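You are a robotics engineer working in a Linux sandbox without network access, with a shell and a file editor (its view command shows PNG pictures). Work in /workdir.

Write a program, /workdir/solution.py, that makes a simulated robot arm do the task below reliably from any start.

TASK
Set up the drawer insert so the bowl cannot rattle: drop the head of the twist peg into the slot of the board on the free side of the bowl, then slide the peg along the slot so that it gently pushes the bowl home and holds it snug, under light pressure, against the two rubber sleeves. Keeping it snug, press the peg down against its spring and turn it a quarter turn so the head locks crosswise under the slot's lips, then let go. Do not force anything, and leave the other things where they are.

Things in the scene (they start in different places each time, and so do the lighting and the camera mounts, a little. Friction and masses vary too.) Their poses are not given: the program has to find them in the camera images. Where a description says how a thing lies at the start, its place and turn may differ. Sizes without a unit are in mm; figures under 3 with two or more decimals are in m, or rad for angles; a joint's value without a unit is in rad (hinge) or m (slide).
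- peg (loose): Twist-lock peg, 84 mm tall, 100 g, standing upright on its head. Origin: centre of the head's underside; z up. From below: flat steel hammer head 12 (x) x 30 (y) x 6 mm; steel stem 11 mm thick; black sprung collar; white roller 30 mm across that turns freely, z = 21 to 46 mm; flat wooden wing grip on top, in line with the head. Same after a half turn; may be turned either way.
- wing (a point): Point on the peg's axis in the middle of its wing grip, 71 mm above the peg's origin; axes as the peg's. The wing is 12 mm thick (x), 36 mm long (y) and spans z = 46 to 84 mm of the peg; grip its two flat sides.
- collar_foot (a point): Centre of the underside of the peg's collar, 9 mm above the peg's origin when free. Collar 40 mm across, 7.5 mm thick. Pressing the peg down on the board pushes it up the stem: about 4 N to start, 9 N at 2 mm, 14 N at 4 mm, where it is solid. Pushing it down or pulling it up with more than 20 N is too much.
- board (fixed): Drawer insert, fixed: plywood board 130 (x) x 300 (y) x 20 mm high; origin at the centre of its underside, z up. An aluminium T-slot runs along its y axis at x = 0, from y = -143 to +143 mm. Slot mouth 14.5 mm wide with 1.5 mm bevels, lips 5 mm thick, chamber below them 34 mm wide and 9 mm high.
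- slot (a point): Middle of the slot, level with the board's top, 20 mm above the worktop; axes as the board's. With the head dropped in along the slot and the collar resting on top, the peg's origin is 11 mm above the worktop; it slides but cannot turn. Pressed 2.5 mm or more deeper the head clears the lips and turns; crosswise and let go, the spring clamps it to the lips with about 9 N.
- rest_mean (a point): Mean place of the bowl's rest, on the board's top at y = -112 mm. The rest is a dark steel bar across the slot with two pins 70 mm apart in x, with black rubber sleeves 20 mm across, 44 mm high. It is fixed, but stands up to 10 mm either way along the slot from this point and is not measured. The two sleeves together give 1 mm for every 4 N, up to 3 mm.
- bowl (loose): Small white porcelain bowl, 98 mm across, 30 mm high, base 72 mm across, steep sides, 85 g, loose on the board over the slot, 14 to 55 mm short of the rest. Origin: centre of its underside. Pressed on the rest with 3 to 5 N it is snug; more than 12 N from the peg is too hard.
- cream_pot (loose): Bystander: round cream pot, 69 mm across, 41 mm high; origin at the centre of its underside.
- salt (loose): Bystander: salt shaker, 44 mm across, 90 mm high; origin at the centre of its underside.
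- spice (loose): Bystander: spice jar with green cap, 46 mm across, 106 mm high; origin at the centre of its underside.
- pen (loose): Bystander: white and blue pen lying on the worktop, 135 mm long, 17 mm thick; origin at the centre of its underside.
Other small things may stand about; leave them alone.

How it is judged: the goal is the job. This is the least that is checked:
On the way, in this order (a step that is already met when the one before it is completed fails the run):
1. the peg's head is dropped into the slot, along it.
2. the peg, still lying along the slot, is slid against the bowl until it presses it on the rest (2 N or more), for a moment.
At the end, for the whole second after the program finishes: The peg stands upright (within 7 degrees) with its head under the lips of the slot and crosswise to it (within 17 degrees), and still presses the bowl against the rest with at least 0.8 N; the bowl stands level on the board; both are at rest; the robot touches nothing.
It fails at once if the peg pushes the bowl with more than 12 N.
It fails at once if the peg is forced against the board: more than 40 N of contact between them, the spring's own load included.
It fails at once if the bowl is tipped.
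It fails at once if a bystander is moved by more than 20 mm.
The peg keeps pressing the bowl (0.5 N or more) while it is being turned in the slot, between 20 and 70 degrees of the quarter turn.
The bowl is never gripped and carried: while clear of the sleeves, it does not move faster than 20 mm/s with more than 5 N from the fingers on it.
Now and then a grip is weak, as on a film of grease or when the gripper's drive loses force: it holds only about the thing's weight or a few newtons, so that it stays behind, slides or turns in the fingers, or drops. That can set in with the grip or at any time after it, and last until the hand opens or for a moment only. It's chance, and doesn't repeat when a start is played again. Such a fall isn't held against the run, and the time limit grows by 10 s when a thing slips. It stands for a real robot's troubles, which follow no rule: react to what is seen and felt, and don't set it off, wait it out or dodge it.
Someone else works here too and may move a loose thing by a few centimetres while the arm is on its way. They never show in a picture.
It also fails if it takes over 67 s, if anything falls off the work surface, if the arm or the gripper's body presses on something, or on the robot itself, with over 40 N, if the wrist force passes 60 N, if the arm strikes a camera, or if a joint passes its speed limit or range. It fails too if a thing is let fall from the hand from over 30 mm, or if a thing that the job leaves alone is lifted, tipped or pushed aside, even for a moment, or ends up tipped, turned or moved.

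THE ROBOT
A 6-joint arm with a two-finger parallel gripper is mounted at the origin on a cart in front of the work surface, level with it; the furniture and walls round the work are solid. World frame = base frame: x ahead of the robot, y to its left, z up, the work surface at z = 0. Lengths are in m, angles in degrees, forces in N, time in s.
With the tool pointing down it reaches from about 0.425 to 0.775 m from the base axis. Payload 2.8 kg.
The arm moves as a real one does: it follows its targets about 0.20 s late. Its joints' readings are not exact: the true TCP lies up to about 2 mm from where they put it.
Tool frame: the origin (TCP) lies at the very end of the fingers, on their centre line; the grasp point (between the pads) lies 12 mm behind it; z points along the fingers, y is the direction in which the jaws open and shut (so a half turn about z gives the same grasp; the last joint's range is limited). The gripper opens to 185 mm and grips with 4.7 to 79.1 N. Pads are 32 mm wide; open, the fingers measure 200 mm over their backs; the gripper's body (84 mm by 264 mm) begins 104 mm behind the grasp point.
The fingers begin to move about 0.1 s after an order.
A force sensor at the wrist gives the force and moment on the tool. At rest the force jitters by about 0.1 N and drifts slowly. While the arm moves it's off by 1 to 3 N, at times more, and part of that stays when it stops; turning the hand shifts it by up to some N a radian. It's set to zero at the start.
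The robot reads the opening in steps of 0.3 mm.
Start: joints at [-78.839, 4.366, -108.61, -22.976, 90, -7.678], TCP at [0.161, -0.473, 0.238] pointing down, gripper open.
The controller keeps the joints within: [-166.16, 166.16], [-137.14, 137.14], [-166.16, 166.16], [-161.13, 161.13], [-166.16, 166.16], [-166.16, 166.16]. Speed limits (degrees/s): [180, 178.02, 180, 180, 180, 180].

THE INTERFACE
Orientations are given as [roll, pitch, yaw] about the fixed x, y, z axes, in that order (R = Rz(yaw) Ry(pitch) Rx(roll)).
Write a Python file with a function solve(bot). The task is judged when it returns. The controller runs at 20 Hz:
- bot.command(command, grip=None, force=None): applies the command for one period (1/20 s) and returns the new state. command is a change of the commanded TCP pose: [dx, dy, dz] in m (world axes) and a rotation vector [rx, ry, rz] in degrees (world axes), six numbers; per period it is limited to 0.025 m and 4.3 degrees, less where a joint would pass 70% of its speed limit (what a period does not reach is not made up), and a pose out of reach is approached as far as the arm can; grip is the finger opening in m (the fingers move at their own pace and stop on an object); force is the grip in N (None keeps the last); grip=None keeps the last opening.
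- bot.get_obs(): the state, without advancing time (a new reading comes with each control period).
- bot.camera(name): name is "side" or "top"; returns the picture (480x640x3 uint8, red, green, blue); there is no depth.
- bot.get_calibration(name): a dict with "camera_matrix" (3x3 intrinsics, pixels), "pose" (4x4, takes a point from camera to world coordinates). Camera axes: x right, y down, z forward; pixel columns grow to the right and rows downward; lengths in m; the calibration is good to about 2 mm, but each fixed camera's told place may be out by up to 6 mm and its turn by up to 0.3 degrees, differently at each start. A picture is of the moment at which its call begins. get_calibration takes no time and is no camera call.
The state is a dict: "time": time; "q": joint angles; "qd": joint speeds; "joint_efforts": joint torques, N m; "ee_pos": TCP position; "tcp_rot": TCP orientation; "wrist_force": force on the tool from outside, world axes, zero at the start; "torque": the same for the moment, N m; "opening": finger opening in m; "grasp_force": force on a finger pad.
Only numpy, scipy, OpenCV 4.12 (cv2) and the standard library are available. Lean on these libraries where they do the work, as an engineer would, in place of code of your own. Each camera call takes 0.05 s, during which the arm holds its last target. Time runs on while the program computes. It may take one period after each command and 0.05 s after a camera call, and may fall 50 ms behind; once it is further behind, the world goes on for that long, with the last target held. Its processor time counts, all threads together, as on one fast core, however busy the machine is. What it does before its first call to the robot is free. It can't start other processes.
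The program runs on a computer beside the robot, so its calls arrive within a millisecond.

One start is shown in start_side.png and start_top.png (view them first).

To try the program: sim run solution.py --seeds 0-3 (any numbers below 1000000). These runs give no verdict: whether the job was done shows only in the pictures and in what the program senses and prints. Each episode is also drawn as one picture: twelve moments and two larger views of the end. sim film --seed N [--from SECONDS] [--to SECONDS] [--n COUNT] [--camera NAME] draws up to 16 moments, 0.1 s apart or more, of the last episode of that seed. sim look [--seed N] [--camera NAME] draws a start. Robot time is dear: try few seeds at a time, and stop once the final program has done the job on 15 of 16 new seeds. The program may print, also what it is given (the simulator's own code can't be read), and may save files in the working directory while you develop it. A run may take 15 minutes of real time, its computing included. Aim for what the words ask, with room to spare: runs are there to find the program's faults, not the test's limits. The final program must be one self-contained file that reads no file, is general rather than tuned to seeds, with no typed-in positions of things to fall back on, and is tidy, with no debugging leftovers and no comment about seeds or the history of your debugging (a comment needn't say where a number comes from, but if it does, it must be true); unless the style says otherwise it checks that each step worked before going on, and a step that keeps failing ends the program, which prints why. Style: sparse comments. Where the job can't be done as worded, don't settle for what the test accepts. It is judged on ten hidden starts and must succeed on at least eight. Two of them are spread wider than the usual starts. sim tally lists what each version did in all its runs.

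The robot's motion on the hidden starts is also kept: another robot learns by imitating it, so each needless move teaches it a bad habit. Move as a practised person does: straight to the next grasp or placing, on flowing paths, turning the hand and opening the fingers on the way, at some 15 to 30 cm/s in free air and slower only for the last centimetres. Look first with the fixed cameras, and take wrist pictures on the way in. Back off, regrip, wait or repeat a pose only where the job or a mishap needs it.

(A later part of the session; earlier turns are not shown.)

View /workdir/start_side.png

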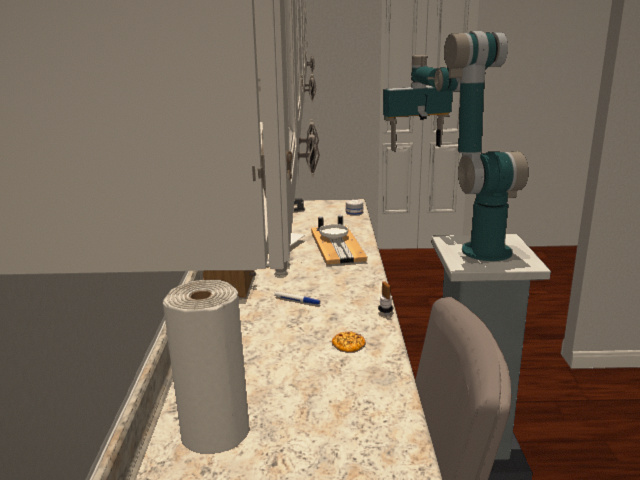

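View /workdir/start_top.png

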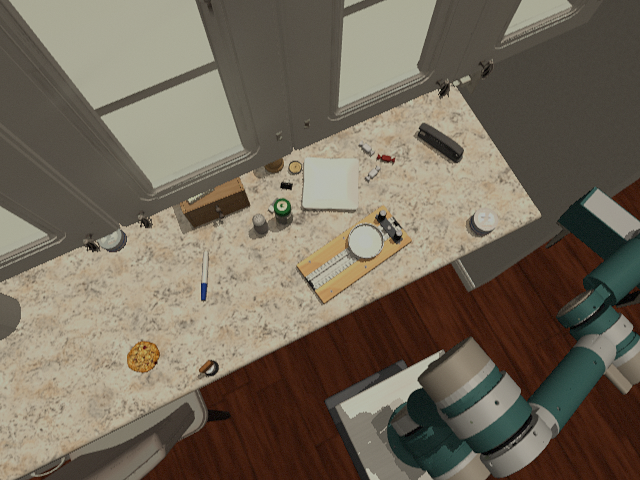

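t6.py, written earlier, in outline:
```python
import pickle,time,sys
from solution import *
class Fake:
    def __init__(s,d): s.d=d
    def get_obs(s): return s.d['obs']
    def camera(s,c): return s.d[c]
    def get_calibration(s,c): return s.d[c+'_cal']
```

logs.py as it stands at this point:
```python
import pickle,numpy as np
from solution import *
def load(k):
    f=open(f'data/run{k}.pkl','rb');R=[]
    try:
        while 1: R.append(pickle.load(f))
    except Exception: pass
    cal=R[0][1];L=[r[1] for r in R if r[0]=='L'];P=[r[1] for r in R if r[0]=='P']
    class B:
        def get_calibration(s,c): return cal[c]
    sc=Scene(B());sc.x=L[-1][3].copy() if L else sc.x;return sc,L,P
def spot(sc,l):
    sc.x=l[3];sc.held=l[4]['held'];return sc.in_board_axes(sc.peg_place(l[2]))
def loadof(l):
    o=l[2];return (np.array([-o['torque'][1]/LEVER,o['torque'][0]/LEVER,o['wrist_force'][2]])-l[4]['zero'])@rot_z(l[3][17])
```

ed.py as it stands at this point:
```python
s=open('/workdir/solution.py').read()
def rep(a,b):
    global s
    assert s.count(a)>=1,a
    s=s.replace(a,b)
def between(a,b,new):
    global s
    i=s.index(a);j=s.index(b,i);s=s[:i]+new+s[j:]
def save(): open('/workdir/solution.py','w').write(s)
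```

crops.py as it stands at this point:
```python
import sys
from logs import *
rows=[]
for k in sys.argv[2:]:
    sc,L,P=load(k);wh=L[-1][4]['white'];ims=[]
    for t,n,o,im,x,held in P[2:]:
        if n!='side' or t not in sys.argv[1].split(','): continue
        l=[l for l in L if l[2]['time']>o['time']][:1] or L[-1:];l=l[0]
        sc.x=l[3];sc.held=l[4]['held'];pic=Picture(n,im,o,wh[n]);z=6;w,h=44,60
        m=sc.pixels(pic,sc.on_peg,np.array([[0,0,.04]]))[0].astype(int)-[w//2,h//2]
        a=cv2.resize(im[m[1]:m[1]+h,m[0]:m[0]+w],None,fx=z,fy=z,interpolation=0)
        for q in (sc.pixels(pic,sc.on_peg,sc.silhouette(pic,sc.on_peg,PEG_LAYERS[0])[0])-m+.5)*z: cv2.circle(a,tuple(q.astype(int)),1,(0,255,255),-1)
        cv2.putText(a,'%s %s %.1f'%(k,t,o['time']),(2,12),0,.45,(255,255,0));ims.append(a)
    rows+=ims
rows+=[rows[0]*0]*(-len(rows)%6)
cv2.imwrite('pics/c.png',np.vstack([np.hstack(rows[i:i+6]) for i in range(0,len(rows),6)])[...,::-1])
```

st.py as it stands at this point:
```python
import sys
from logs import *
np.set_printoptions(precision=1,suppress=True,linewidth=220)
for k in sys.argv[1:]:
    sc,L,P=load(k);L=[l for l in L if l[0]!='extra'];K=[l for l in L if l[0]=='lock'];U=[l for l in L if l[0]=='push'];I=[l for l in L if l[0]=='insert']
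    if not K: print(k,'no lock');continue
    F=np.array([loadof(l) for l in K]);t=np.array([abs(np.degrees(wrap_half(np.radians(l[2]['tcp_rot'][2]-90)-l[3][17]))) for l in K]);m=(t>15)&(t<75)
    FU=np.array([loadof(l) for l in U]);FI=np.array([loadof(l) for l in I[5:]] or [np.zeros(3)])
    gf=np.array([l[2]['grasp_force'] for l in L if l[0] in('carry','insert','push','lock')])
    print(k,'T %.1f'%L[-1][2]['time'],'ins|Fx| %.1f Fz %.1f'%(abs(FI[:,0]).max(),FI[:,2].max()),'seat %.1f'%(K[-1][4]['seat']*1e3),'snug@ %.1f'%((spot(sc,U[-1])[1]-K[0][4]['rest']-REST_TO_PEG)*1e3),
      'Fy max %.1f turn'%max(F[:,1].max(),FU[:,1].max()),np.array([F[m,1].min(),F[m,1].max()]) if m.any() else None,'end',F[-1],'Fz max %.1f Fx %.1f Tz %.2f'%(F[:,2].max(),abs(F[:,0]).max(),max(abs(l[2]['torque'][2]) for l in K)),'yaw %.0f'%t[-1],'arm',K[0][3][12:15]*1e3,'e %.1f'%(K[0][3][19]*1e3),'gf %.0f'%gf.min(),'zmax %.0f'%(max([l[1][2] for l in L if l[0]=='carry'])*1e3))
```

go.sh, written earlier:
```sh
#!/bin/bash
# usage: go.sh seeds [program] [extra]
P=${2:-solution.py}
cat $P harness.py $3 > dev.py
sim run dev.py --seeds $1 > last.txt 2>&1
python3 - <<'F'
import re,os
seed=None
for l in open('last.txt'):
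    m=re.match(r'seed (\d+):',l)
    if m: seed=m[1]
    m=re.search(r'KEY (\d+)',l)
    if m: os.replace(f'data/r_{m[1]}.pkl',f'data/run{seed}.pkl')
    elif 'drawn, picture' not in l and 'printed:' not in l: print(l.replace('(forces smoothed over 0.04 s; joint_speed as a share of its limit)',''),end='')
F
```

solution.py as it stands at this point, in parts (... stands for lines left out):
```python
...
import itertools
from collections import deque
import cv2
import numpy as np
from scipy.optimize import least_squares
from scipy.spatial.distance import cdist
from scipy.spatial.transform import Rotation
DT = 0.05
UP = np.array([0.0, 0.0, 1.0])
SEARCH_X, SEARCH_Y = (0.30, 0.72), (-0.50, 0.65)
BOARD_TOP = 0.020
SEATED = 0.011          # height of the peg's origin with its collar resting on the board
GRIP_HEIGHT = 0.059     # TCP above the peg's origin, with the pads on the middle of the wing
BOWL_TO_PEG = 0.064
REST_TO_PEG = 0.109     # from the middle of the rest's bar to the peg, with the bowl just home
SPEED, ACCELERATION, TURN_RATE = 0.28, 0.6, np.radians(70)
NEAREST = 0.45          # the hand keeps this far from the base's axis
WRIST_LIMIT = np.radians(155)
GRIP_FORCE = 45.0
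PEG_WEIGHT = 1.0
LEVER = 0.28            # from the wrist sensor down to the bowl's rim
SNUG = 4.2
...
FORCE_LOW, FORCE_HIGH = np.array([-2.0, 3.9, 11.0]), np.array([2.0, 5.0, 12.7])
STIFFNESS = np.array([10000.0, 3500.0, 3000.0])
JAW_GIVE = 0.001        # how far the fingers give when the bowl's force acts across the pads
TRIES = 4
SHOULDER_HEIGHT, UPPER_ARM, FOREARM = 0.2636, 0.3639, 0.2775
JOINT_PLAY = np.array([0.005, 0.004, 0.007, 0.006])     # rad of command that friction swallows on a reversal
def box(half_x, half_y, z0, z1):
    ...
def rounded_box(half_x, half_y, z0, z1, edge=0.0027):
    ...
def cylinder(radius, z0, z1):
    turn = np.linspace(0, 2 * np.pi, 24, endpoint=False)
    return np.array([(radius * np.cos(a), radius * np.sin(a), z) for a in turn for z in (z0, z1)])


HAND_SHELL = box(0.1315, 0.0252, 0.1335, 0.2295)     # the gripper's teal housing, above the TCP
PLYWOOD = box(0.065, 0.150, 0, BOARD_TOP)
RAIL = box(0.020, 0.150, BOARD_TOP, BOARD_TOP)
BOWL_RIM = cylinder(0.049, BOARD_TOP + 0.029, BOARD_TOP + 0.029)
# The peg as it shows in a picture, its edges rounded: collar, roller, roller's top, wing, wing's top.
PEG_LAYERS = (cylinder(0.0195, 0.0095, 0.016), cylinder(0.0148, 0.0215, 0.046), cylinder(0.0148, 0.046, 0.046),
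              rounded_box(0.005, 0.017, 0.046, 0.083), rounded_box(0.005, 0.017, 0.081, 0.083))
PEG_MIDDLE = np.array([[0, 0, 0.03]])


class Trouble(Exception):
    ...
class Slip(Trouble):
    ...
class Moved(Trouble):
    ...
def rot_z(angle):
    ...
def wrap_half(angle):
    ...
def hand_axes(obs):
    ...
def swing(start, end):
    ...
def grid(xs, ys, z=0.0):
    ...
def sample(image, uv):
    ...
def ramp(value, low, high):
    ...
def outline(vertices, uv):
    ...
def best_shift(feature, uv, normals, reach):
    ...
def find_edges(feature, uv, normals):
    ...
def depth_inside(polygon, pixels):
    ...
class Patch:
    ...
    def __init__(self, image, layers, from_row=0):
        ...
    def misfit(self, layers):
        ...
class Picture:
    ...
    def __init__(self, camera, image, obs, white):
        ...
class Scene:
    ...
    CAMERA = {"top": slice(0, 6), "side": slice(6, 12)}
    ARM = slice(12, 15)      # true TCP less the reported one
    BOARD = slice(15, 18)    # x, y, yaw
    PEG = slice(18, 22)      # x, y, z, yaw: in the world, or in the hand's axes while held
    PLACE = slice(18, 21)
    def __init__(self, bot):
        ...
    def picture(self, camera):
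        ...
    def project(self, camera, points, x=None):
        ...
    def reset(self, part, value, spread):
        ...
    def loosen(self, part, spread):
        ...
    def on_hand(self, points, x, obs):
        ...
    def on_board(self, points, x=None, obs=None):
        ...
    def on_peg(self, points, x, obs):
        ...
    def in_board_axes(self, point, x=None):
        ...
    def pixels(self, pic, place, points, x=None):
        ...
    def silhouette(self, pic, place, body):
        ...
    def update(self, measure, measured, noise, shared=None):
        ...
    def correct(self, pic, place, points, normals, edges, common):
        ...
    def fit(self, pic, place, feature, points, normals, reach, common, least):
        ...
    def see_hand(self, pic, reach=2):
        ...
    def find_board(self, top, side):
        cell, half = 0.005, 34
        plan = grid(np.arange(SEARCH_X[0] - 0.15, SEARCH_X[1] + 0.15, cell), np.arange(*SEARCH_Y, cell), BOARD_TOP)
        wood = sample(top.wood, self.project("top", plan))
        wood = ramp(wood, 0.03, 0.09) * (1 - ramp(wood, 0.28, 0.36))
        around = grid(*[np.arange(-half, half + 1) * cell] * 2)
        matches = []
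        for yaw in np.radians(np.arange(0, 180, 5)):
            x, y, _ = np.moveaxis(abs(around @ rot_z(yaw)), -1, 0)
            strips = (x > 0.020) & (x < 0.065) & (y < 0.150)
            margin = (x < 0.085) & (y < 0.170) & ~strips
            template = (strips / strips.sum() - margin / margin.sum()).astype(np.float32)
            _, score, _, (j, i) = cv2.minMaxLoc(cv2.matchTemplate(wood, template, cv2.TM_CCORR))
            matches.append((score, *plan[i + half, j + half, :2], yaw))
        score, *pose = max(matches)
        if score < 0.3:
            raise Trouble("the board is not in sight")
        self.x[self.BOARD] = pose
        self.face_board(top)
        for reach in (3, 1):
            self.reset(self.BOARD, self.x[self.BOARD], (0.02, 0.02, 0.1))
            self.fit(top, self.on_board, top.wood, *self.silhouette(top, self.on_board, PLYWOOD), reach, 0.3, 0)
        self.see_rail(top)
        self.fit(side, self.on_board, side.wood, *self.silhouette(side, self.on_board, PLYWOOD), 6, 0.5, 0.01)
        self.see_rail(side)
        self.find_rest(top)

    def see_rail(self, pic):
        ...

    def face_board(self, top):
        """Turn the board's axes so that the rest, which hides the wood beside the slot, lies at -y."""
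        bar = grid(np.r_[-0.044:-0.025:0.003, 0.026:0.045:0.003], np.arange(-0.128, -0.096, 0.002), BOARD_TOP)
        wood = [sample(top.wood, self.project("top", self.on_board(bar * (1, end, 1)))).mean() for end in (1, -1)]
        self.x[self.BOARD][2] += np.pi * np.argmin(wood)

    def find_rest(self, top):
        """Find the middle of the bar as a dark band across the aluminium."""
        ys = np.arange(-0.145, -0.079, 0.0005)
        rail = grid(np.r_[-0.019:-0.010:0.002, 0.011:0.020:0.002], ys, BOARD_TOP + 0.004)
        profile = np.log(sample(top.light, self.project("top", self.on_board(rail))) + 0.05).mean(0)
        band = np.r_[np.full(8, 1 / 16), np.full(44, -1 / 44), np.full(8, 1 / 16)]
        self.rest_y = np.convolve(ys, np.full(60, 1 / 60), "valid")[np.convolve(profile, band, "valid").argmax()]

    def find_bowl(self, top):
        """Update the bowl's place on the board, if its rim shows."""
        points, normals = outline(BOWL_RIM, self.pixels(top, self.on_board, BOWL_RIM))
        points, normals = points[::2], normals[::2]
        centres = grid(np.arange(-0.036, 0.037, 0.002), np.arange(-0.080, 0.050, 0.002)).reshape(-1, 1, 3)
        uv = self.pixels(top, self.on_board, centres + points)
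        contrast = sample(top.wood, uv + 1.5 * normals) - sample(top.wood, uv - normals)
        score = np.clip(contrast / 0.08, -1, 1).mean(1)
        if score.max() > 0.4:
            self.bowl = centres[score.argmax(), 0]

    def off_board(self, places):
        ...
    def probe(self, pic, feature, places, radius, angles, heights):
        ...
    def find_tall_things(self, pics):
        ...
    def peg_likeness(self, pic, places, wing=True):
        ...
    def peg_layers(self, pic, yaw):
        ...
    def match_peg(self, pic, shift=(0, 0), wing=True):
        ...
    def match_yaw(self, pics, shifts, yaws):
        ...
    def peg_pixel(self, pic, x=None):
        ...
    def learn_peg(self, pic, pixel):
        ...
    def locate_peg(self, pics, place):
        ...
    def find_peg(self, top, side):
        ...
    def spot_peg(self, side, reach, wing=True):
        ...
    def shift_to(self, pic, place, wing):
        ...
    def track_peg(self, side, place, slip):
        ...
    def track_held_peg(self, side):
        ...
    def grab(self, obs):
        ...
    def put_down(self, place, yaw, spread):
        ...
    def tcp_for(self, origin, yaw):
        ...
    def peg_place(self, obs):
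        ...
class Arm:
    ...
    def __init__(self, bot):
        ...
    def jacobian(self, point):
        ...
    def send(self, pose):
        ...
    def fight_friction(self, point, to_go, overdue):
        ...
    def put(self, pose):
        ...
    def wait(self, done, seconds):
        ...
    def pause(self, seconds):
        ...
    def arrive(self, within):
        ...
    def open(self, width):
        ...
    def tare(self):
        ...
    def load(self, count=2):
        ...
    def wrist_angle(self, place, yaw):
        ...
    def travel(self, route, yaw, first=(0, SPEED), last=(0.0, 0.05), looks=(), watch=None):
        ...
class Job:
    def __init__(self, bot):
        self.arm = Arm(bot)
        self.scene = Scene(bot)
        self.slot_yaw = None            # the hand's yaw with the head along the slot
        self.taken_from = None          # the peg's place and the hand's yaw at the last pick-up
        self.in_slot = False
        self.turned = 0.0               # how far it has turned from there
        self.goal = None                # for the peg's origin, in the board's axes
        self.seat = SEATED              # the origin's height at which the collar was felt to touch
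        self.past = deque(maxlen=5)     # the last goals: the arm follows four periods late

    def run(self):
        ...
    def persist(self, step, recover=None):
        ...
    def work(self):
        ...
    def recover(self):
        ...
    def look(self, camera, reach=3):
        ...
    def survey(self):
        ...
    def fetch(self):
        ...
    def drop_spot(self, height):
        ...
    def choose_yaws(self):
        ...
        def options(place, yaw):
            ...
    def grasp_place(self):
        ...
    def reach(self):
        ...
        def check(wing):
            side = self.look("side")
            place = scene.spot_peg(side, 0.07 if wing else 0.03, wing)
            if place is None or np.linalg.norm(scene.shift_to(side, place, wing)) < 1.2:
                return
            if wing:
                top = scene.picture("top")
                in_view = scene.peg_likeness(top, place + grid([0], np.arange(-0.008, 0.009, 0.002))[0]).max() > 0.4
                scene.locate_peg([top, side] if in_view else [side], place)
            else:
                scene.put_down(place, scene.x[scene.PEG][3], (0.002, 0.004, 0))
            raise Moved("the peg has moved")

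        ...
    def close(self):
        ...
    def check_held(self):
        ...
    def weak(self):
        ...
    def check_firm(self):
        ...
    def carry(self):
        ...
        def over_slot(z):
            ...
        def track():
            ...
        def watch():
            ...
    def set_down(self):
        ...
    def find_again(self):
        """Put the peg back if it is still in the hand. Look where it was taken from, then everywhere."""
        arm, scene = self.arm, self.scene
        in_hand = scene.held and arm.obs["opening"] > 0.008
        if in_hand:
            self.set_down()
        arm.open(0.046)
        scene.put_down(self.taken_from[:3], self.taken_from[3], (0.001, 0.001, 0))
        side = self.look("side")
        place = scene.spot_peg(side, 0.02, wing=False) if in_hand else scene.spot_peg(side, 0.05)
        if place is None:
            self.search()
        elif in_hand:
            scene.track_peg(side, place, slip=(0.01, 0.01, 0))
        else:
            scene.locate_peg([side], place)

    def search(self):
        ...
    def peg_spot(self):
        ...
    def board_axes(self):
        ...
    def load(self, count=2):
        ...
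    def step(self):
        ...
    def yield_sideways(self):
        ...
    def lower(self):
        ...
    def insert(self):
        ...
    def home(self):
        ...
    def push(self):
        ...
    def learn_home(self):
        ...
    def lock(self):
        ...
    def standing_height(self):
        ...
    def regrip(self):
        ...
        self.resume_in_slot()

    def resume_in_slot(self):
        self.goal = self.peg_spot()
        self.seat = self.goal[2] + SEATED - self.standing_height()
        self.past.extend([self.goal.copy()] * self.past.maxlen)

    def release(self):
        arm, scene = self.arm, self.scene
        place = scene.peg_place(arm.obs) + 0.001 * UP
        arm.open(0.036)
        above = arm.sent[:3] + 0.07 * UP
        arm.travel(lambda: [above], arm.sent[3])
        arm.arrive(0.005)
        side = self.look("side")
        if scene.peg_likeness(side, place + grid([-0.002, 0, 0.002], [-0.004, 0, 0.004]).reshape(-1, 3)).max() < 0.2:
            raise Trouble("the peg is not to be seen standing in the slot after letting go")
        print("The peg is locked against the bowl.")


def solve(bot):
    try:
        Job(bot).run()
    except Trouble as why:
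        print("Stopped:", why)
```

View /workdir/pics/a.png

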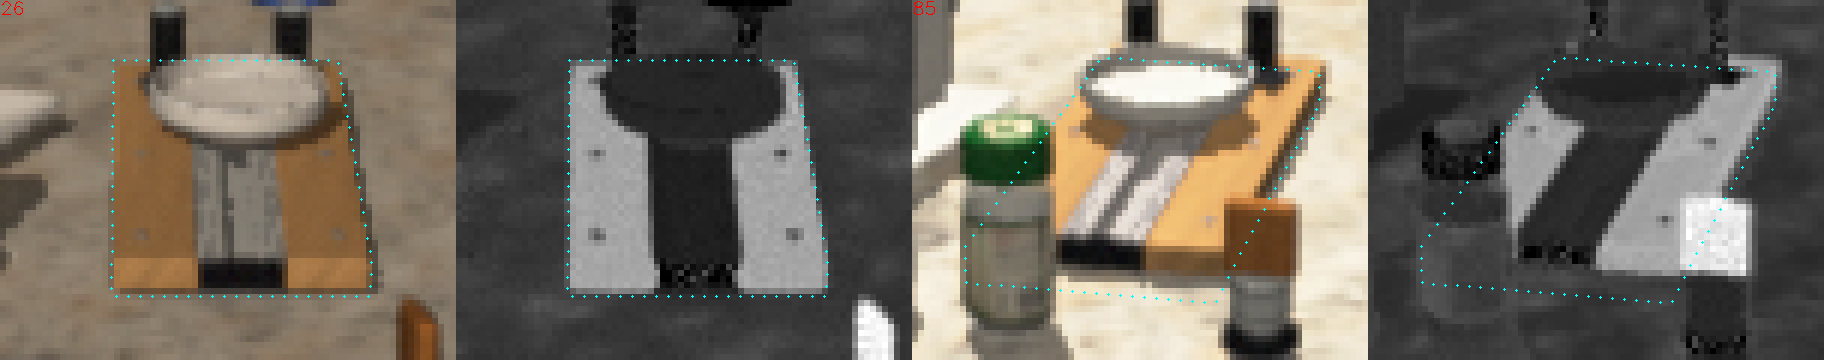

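```bash
cd /workdir && cat > t10.py <<'E'
from t6 import *
import sys
ims=[]
for i in map(int,sys.argv[1:]):
    d=pickle.load(open(f'data/d{i}.pkl','rb'));sc=Scene(Fake(d))
    top,side=sc.picture('top'),sc.picture('side')
    sc.see_hand(top,7);sc.see_hand(side,7);x0=sc.x.copy()
    h=[crop(sc,p,d[p.camera],sc.on_hand,[sc.silhouette(p,sc.on_hand,HAND_SHELL)[0][::2]],[0,0,0.18],130,100,5) for p in(top,side)]
    sc.find_board(top,side)
    a=crop(sc,top,d['top'],sc.on_board,[sc.silhouette(top,sc.on_board,PLYWOOD)[0][::2],grid(np.linspace(-.06,.06,9),[sc.rest_y],.024)[:,0]],[0,0.0,0.01],130,100,5)
    ims.append(np.hstack([a]+h))
cv2.imwrite('pics/a.png',np.vstack(ims)[...,::-1])
E
OMP_NUM_THREADS=1 python3 t10.py 26 85
```

View /workdir/pics/a.png

```text
Traceback (most recent call last):
  File "/workdir/t10.py", line 12, in <module>
    cv2.imwrite('pics/a.png',np.vstack(ims)[...,::-1])
                             ~~~~~~~~~^^^^^
ValueError: all the input array dimensions except for the concatenation axis must match exactly, but along dimension 1, the array at index 0 has size 1650 and the array at index 1 has size 1670
```

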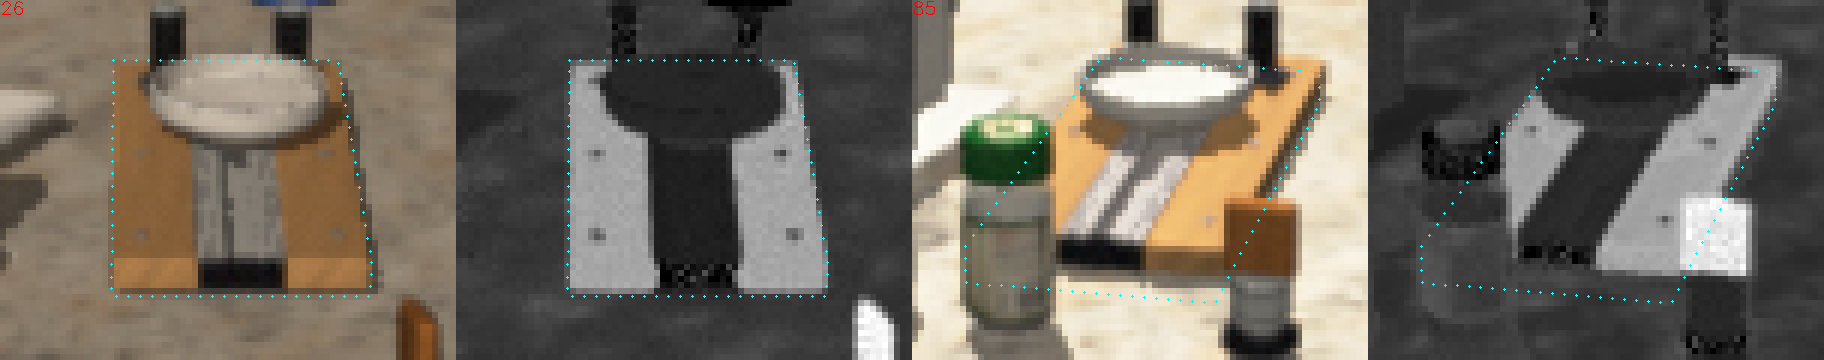

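```bash
cd /workdir && sed -i 's/ims.append(np.hstack(\[a\]+h))/ims.append(np.hstack([a]+h)[:,:1640])/' t10.py && OMP_NUM_THREADS=1 python3 t10.py 26 85
```

View /workdir/pics/a.png

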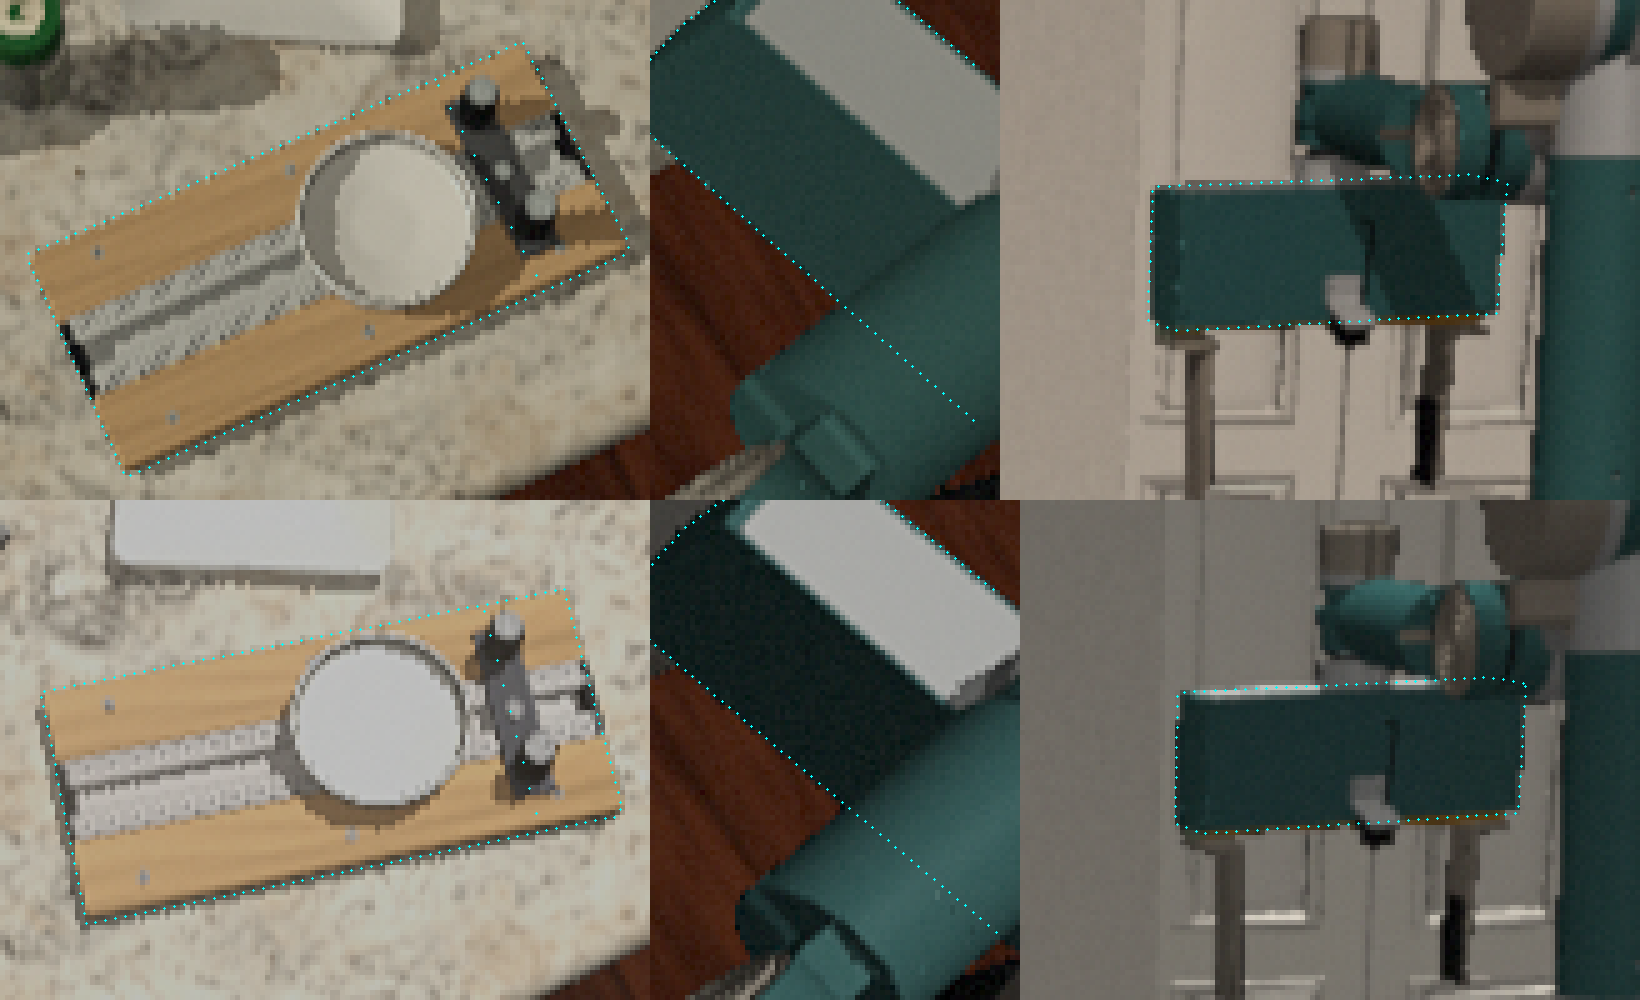

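```bash
cd /workdir && cat > t11.py <<'E'
from t6 import *
import logs,os
def rest2(sc,top):
    bodies=[cylinder(0.010,BOARD_TOP+.004,BOARD_TOP+0.044)+(x,-0.112,0) for x in(-.035,.035)]+[box(.047,.010,BOARD_TOP,BOARD_TOP+.004)+(0,-.112,0)]
    P,N=map(np.concatenate,zip(*[sc.silhouette(top,sc.on_board,b) for b in bodies]))
    sh=grid([0],np.arange(-.016,.0161,.0005)).reshape(-1,1,3)
    uv=sc.pixels(top,sc.on_board,P+sh)
    s=(sample(top.wood,uv+N)-sample(top.wood,uv-N)).mean(1)
    return -0.112+sh[s.argmax(),0,1],s.max(),bodies
D=[];ims=[]
for i in range(96):
    d=pickle.load(open(f'data/d{i}.pkl','rb'));sc=Scene(Fake(d))
    top,side=sc.picture('top'),sc.picture('side');sc.see_hand(top,7);sc.see_hand(side,7);sc.find_board(top,side)
    r,s,B=rest2(sc,top);D.append((sc.rest_y*1e3,r*1e3,s*100))
    if i%8==2: ims.append(crop(sc,top,d['top'],sc.on_board,[sc.silhouette(top,sc.on_board,b+(0,r+.112,0))[0] for b in B],[0,-.112,0.03],44,56,7))
D=np.array(D);print(np.c_[np.arange(96),D,D[:,1]-D[:,0]][np.argsort(D[:,1]-D[:,0])][np.r_[:6,-6:0]]);print(D.min(0),D.max(0),np.median(D[:,1]-D[:,0]))
cv2.imwrite('pics/a.png',np.vstack([np.hstack(ims[i:i+6]) for i in (0,6)])[...,::-1])
E_=[]
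for k in range(32):
    try: s0,L,P=logs.load(k)
    except Exception: continue
    U=[l for l in L if l[0]=='push']
    if not U or not [l for l in L if l[0]=='lock']: continue
    y=logs.spot(s0,U[-1])[1]
    d={'obs':P[0][2],'top':P[0][3],'side':P[1][3],'top_cal':s0.calibration['top'],'side_cal':s0.calibration['side']}
    sc=Scene(Fake(d));top,side=sc.picture('top'),sc.picture('side');sc.see_hand(top,7);sc.see_hand(side,7);sc.find_board(top,side)
    E_.append((k,(y-sc.rest_y-REST_TO_PEG)*1e3,(y-rest2(sc,top)[0]-REST_TO_PEG)*1e3))
E_=np.array(E_);print(E_.T);print(E_.mean(0),E_.std(0))
E
OMP_NUM_THREADS=1 python3 t11.py
```

View /workdir/pics/a.png

```text
[[  26.   -94.7 -103.     8.4   -8.3]
 [  84.  -113.2 -119.     3.4   -5.8]
 [  46.  -109.2 -112.     7.1   -2.8]
 [  73.  -103.7 -106.     7.5   -2.3]
 [  45.  -104.2 -106.     7.4   -1.8]
 [  95.  -117.7 -119.5    7.    -1.8]
 [  52.  -105.2 -104.5    4.1    0.7]
 [  36.  -105.7 -105.     4.9    0.7]
 [  67.  -112.2 -111.5    4.7    0.7]
 [  17.  -102.7 -102.     7.8    0.7]
 [  50.  -117.7 -116.5    5.7    1.2]
 [  69.  -104.2 -102.5    4.9    1.7]]
[-120.7 -121.     3.3] [ -94.7 -100.5    8.5] -0.2500000000000284
[[ 0.   1.   2.   3.   5.   6.   7.   9.  10.  11.  12.  13.  15.  16.  17.  18.  19.  22.  23.  24.  25.  26.  27.  28.  29.  30.  31. ]
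 [-1.3 -1.5 -1.7  0.  -2.5 -2.6 -1.2  0.6 -4.1 -0.7 -1.  -1.5 -1.8 -1.3 -1.9 -1.4 -3.9  1.2 -3.6 -3.1 -2.4  1.6 -1.6 -2.3 -1.  -2.4 -0. ]
 [-1.1 -0.8 -1.5  0.3 -1.7 -2.3 -0.5  0.8 -2.8 -0.5 -0.8 -1.3 -1.5 -0.6 -1.7 -1.7 -3.6  1.4 -1.8 -2.8 -2.6  1.9 -1.3 -1.5 -0.7 -1.1  1.7]]
[15.9 -1.5 -1. ] [9.6 1.4 1.3]
```

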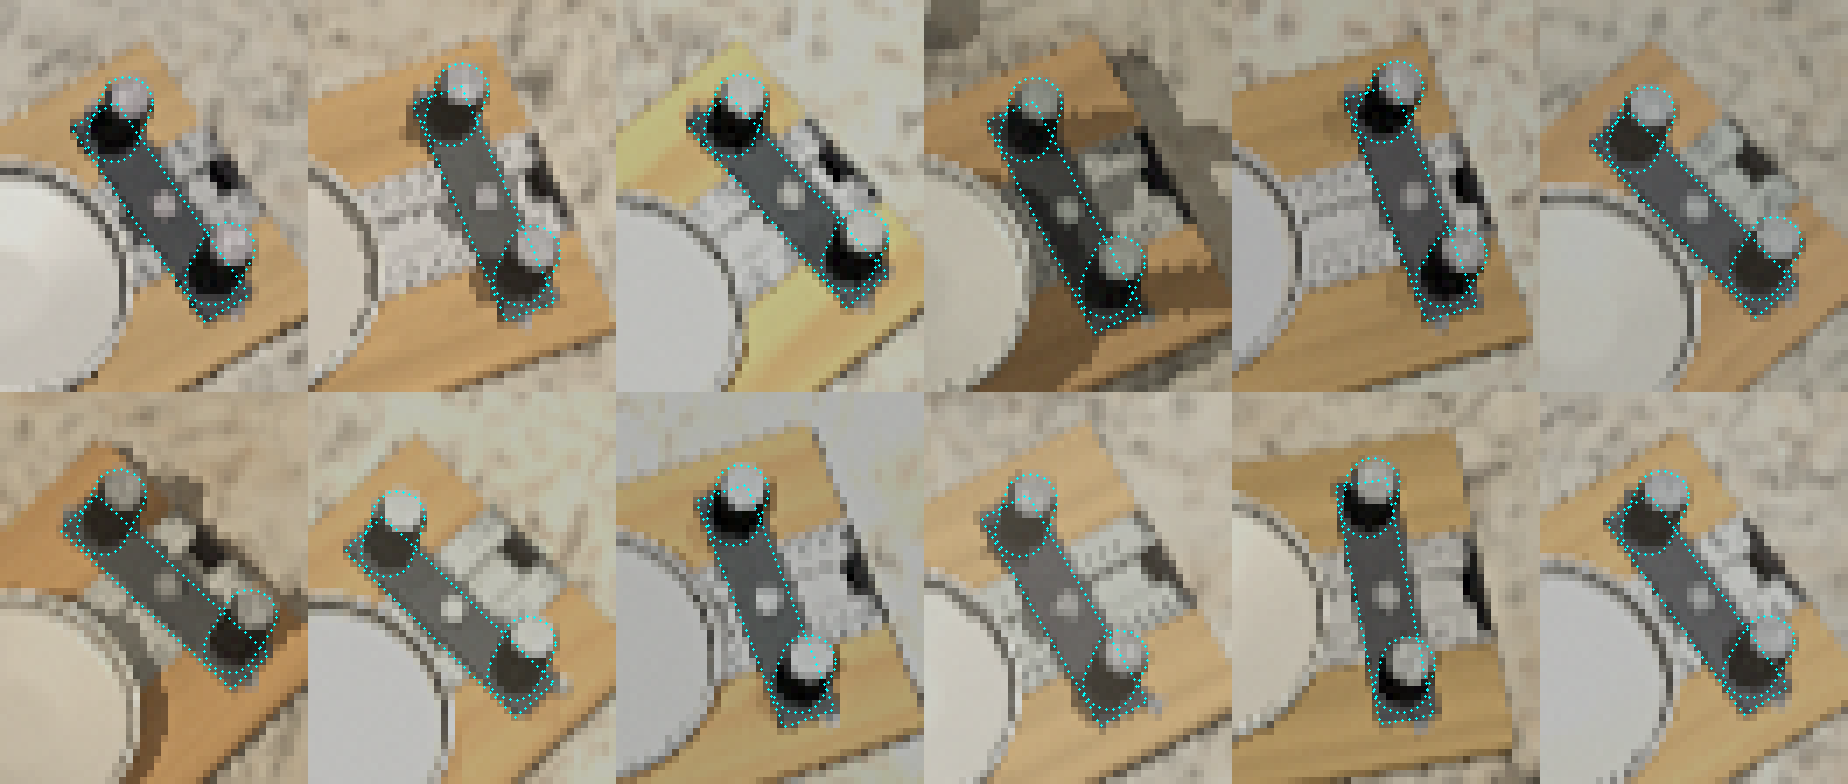

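```bash
cd /workdir && python3 - <<'E'
from ed import *
between('    def find_rest(self, top):','    def find_bowl','''    def find_rest(self, top):
        """Slide the outline of the bar and its sleeves along the slot to where it hides the wood."""
        points, normals = map(np.concatenate, zip(*[self.silhouette(top, self.on_board, part) for part in REST_PARTS]))
        ys = np.arange(-0.126, -0.098, 0.0005)
        uv = self.pixels(top, self.on_board, grid([0], ys).reshape(-1, 1, 3) + points)
        self.rest_y = ys[(sample(top.wood, uv + normals) - sample(top.wood, uv - normals)).mean(1).argmax()]

''')
rep('BOWL_RIM = ','''REST_PARTS = (box(0.047, 0.010, BOARD_TOP, BOARD_TOP + 0.004),
              *(cylinder(0.010, BOARD_TOP + 0.004, BOARD_TOP + 0.044) + (x, 0, 0) for x in (-0.035, 0.035)))
BOWL_RIM = ''')
rep('PLYWOOD), 6, 0.5, 0.01)','PLYWOOD), 2.5, 0.5, 0.01)')
save()
E
OMP_NUM_THREADS=1 python3 tv.py > tv.txt; grep -E '^(26|75|84|85) ' tv.txt; python3 - <<'E'
import re,numpy as np
T=open('/workdir/tv.txt').read()
for k,p in(('rest',r'rest (\S+)'),('cam',r'cam (\S+)'),('sc',r'sc (\S+)'),('2nd',r'2nd (\S+)'),('gap',r'gap (\S+)')):
    v=np.array(re.findall(p,T),float);print(k,np.sort(v)[[0,1,2,-3,-2,-1]])
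v=np.array([x.split() for x in re.findall(r'sideonly \[(.*?)\]',T)],float);print(np.sort(abs(v),0)[-5:])
E
```

```text
26 b [496.8 -48.7] 0 rest -103.0 gap 29 bx -4 peg [424.  307.6] sc 0.93 (0.95 0.96) 2nd 0.02 res [0.1 0.1] hs 1.8 cam 7.7 tall 131 sideonly [0.3 0.8] 4
75 b [ 439.4 -136. ] 353 rest -113.0 gap 31 bx -4 peg [478.5 322.5] sc 0.49 (0.77 0.36) 2nd 0.03 res [0.1 0.2] hs 1.8 cam 3.9 tall 156 sideonly [0.2 1. ] 0
84 b [ 427.2 -165.4] 1 rest -119.0 gap 41 bx 0 peg [471.2 304.7] sc 0.83 (0.85 0.96) 2nd 0.13 res [0. 0.] hs 1.9 cam 4.8 tall 5 sideonly [0.  0.1] 0
85 b [510.4 -55.1] 346 rest -102.5 gap 27 bx 2 peg [469.5 200.9] sc 0.70 (0.60 0.95) 2nd 0.11 res [0.1 0.2] hs 1.8 cam 4.8 tall 96 sideonly [ 0.2 -1.1] 0
rest [-121.  -121.  -120.5 -101.5 -101.  -100.5]
cam [2.3 2.3 2.4 7.4 7.7 8.4]
sc [0.49 0.62 0.63 0.94 0.95 0.95]
2nd [0.   0.   0.   0.16 0.2  0.27]
gap [16. 20. 20. 51. 51. 57.]
[[0.6 1.7]
 [0.6 1.7]
 [0.7 1.9]
 [0.7 1.9]
 [0.7 3. ]]
```

```bash
cd /workdir && awk '{print $NF}' tv.txt | sort -n | uniq -c | tr '\n' ' '; echo; python3 crops.py reach 16; python3 - <<'E'
from logs import *
np.set_printoptions(precision=1,suppress=True,linewidth=200)
for k in range(32):
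    try: sc,L,P=load(k)
    except Exception: continue
    R=[l for l in L if l[0]=='reach']
    if not R: continue
    X=np.array([l[3][18:] for l in R]);j=np.where(np.linalg.norm(np.diff(X[:,:2],axis=0),axis=1)>.003)[0]
    if len(j): print(k,[(round(R[i+1][2]['time'],2),(X[i+1]-X[i])[:2]*1e3,round(np.degrees(wrap_half(X[i+1,3]-X[i,3]))),round(1e3*np.linalg.norm(R[i][2]['ee_pos']-X[i,:3]-.059*UP))) for i in j])
E
```

```text
      1 -10       6 -4       2 -3       1 -1      61 0       4 1       3 3      17 4       1 5 
0 [(3.98, array([-0.3, -3.9]), 0, 39)]
1 [(4.54, array([-0.7, -4.7]), 0, 38)]
2 [(4.03, array([16.2, -8.2]), -3, 127), (4.63, array([-0.5, -4.2]), 0, 37)]
3 [(3.58, array([-11.9,  21.4]), -1, 121), (4.23, array([-0.6, -5.1]), 0, 38)]
7 [(3.99, array([-0.1, -3.3]), 0, 39)]
8 [(3.83, array([10. , 12.7]), 0, 126)]
9 [(3.94, array([-17.3, -10.2]), 4, 122), (4.59, array([-0.4, -4.8]), 0, 35)]
10 [(4.64, array([-0.3, -4.2]), 0, 38)]
13 [(3.44, array([-16.5, -26.8]), 1, 119), (9.24, array([  28.2, -132.9]), 3, 2)]
16 [(3.41, array([13.7, -6. ]), 11, 127), (3.56, array([6.5, 2. ]), -7, 96)]
18 [(3.64, array([31.3, 16.9]), 4, 129)]
20 [(3.64, array([-20.6,  15.5]), 0, 129)]
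23 [(3.88, array([20.7, 17.4]), -4, 129)]
24 [(3.42, array([-30.3, -14.4]), 0, 130), (4.12, array([-0.1, -3.6]), 0, 36)]
27 [(3.88, array([-24.8,  18. ]), -4, 125)]
31 [(3.83, array([ 2.9, 18.1]), 0, 128)]
```

```bash
cd /workdir && cat > t12.py <<'E'
from logs import *
from t6 import crop
np.set_printoptions(precision=1,suppress=True,linewidth=200)
for k in (2,3,8,9,13,16,18,20,23,24,27,31):
    sc,L,P=load(k);wh=L[-1][4]['white'];sc.white=wh
    Q=[p for p in P if p[0]=='reach' and p[1]=='side'];t,n,o,im,x,held=Q[0]
    sc.x=x.copy();sc.held=False;sc.cov*=1e-4;side=Picture(n,im,o,wh[n])
    pl=sc.spot_peg(side,.07);sc.locate_peg([side],pl)
    R=[l for l in L if l[0]=='reach' and l[2]['time']<Q[2][2]['time']+.11]
    print(k,(sc.x[18:20]-R[-1][3][18:20])*1e3,np.degrees(wrap_half(sc.x[21]-R[-1][3][21])).round(),np.degrees(wrap_half(sc.x[21]-x[21])).round())
D=[]
for k in range(32):
    try: sc,L,P=load(k)
    except Exception: continue
    T=[p for p in P if p[0]=='reach' and p[1]=='top']
    if not T: continue
    l=[l for l in L if l[2]['time']>T[-1][2]['time']][0];D.append((l[3]-T[-1][4])[18:20]*1e3)
print(np.array(D).T)
E
OMP_NUM_THREADS=1 python3 t12.py
```

```text
2 [-0.3 -2.3] -1.0 -4.0
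3 [-0.9  1.5] 8.0 7.0
8 [-1.4 -0.2] 0.0 0.0
9 [-2.4 -1. ] 0.0 4.0
13 [-0.7  0.6] 0.0 1.0
16 [-0.3  0.6] 0.0 4.0
18 [-0.7 -0.7] 0.0 4.0
20 [-1.1 -0.5] 0.0 0.0
23 [-0.3 -0.1] 0.0 -4.0
24 [-1.3 -0.1] 8.0 8.0
27 [-2.9  0.4] 4.0 0.0
31 [-3.6  0. ] 0.0 0.0
[[-0.3 -0.7 -0.5 -0.6  0.1  0.4 -0.  -0.1 -0.2 -0.4  0.2  0.3 -0.1  0.   0.4  0.4 -0.  -0.1 -0.2  0.3  0.1  0.2  0.1 -0.1  0.1 -0.  -0.1  0.3  0.5  0.2 -0.5]
 [-3.9 -4.7 -4.2 -5.1  0.1  1.8 -1.2 -3.3 -0.5 -4.8 -0.1  0.2 -1.3 -0.1 -2.4  0.1 -0.7 -1.6  0.1 -0.8 -2.4 -1.2  0.5 -3.6 -0.9 -2.  -2.5 -3.  -0.5  1.  -0.7]]
```

```bash
cd /workdir && cat > t13.py <<'E'
from logs import *
np.set_printoptions(precision=1,suppress=True,linewidth=200)
for k in range(32):
    try: sc,L,P=load(k)
    except Exception: continue
    Q=[p for p in P if p[0]=='release']
    if not Q: continue
    t,n,o,im,x,held=Q[0];wh=L[-1][4]['white'];sc.white=wh
    l=[l for l in L if l[0]=='lock'][-1];sc.x=x.copy();sc.held=True;sc.cov*=1e-4
    place=sc.peg_place(l[2])+.001*UP;side=Picture(n,im,o,wh[n])
    sc.put_down(place,0,(0,0,0));pl=sc.spot_peg(side,.01)
    if pl is None: print(k,'none');continue
    sc.locate_peg([side],pl)
    print(k,'%.2f'%sc.peg_likeness(side,pl+np.zeros((2,3))).max(),np.degrees(wrap_half(sc.x[21]-sc.x[17]-np.pi/2)).round(),(sc.x[18:20]-place[:2])*1e3,end=' | ')
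E
OMP_NUM_THREADS=1 python3 t13.py
```

```text
0 0.99 -5.0 [ 1.3 -3.3] | 1 0.99 7.0 [ 0.1 -0.6] | 2 0.93 19.0 [-0.6 -3.7] | 3 0.91 5.0 [1.1 1.2] | 5 1.00 -8.0 [ 1.6 -4.4] | 6 1.00 8.0 [ 0.5 -2.9] | 7 0.66 1.0 [2.1 2. ] | 9 0.76 -2.0 [1.1 0.4] | 10 0.55 -2.0 [-0.2 -5.4] | 11 0.67 1.0 [-0.3 -1.4] | 12 0.91 -4.0 [-0.5  0.1] | 13 0.93 -7.0 [ 0.5 -3.3] | 15 1.00 1.0 [ 1.9 -0.1] | 16 0.99 5.0 [ 0.9 -0.4] | 17 0.98 4.0 [ 1.9 -6.2] | 18 0.97 3.0 [ 0.5 -3.8] | 19 1.00 -4.0 [ 1.4 -3.8] | 22 0.65 10.0 [2. 1.] | 23 0.99 2.0 [-0.1 -1.2] | 24 1.00 3.0 [-2.3 -3.6] | 25 0.81 -7.0 [-1.  -2.2] | 26 0.99 4.0 [ 0.  -0.2] | 27 0.91 0.0 [-0.5  4.1] | 28 1.00 -2.0 [-0.4 -3. ] | 29 0.72 0.0 [-0.1 -0.6] | 30 0.98 1.0 [ 0.3 -1. ] | 31 0.98 -15.0 [ 1.2 -3.5] |
```

```bash
cd /workdir && python3 - <<'E'
from ed import *
between('''                top = scene.picture("top")
                in_view''','''            else:
                scene.put_down(place, scene.x[scene.PEG][3], (0.002''','''                scene.locate_peg([side], place)
''')
between('    def release(self):','def solve(bot)','''    def release(self):
        arm, scene = self.arm, self.scene
        scene.put_down(scene.peg_place(arm.obs) + 0.001 * UP, arm.sent[3], (0.001, 0.001, 0))
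        arm.open(0.036)
        above = arm.sent[:3] + 0.07 * UP
        arm.travel(lambda: [above], arm.sent[3])
        arm.arrive(0.005)
        side = self.look("side")
        place = scene.spot_peg(side, 0.01)
        if place is None:
            raise Trouble("the peg is not to be seen standing in the slot after letting go")
        scene.locate_peg([side], place)
        if abs(wrap_half(scene.x[scene.PEG][3] - self.slot_yaw)) < np.radians(55):
            raise Trouble("the peg has not stayed crosswise after letting go")
        print("The peg is locked against the bowl.")


''')
rep('''        self.taken_from = None          # the peg's place and the hand's yaw at the last pick-up
        self.in_slot = False
        self.turned = 0.0               # how far it has turned from there
''','''        self.turned = 0.0               # how far the hand has turned from there
        self.taken_from = None          # the peg's place and the hand's yaw at the last pick-up
        self.in_slot = False
''')
save()
E
python3 -m pyflakes solution.py 2>/dev/null; awk 'length>120' solution.py; ./go.sh 20-21; python3 st.py 20 21
```

```text
seed 20: ran (21.02 s, 0.12 s of it while the program computed)
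  peaks : {'wrist_N': 14.23, 'joint_speed': 0.4}; upsets: ['peg was moved 26 mm at 3.0 s']
    3.5 s: the peg has moved; trying again
    The peg is locked against the bowl.
seed 21: ran (20.85 s, 0.1 s of it while the program computed)
  peaks : {'wrist_N': 13.41, 'joint_speed': 0.31}
    5.0 s: the grip has gone weak; trying again
    The peg is locked against the bowl.
2 run
20 T 19.7 ins|Fx| 0.5 Fz 3.4 seat 10.7 snug@ -2.1 Fy max 6.8 turn [4.7 6.5] end [-0.3  4.8 11.5] Fz max 14.2 Fx 1.5 Tz 0.17 yaw 89 arm [ 0.8 -0.2  0.2] e 0.5 gf 45 zmax 180
21 T 19.5 ins|Fx| 0.4 Fz 2.8 seat 11.2 snug@ -0.5 Fy max 4.5 turn [3.3 4.5] end [ 0.2  4.2 12.2] Fz max 13.8 Fx 1.8 Tz 0.07 yaw 89 arm [-1.   0.5  0.1] e 0.5 gf 21 zmax 109
```

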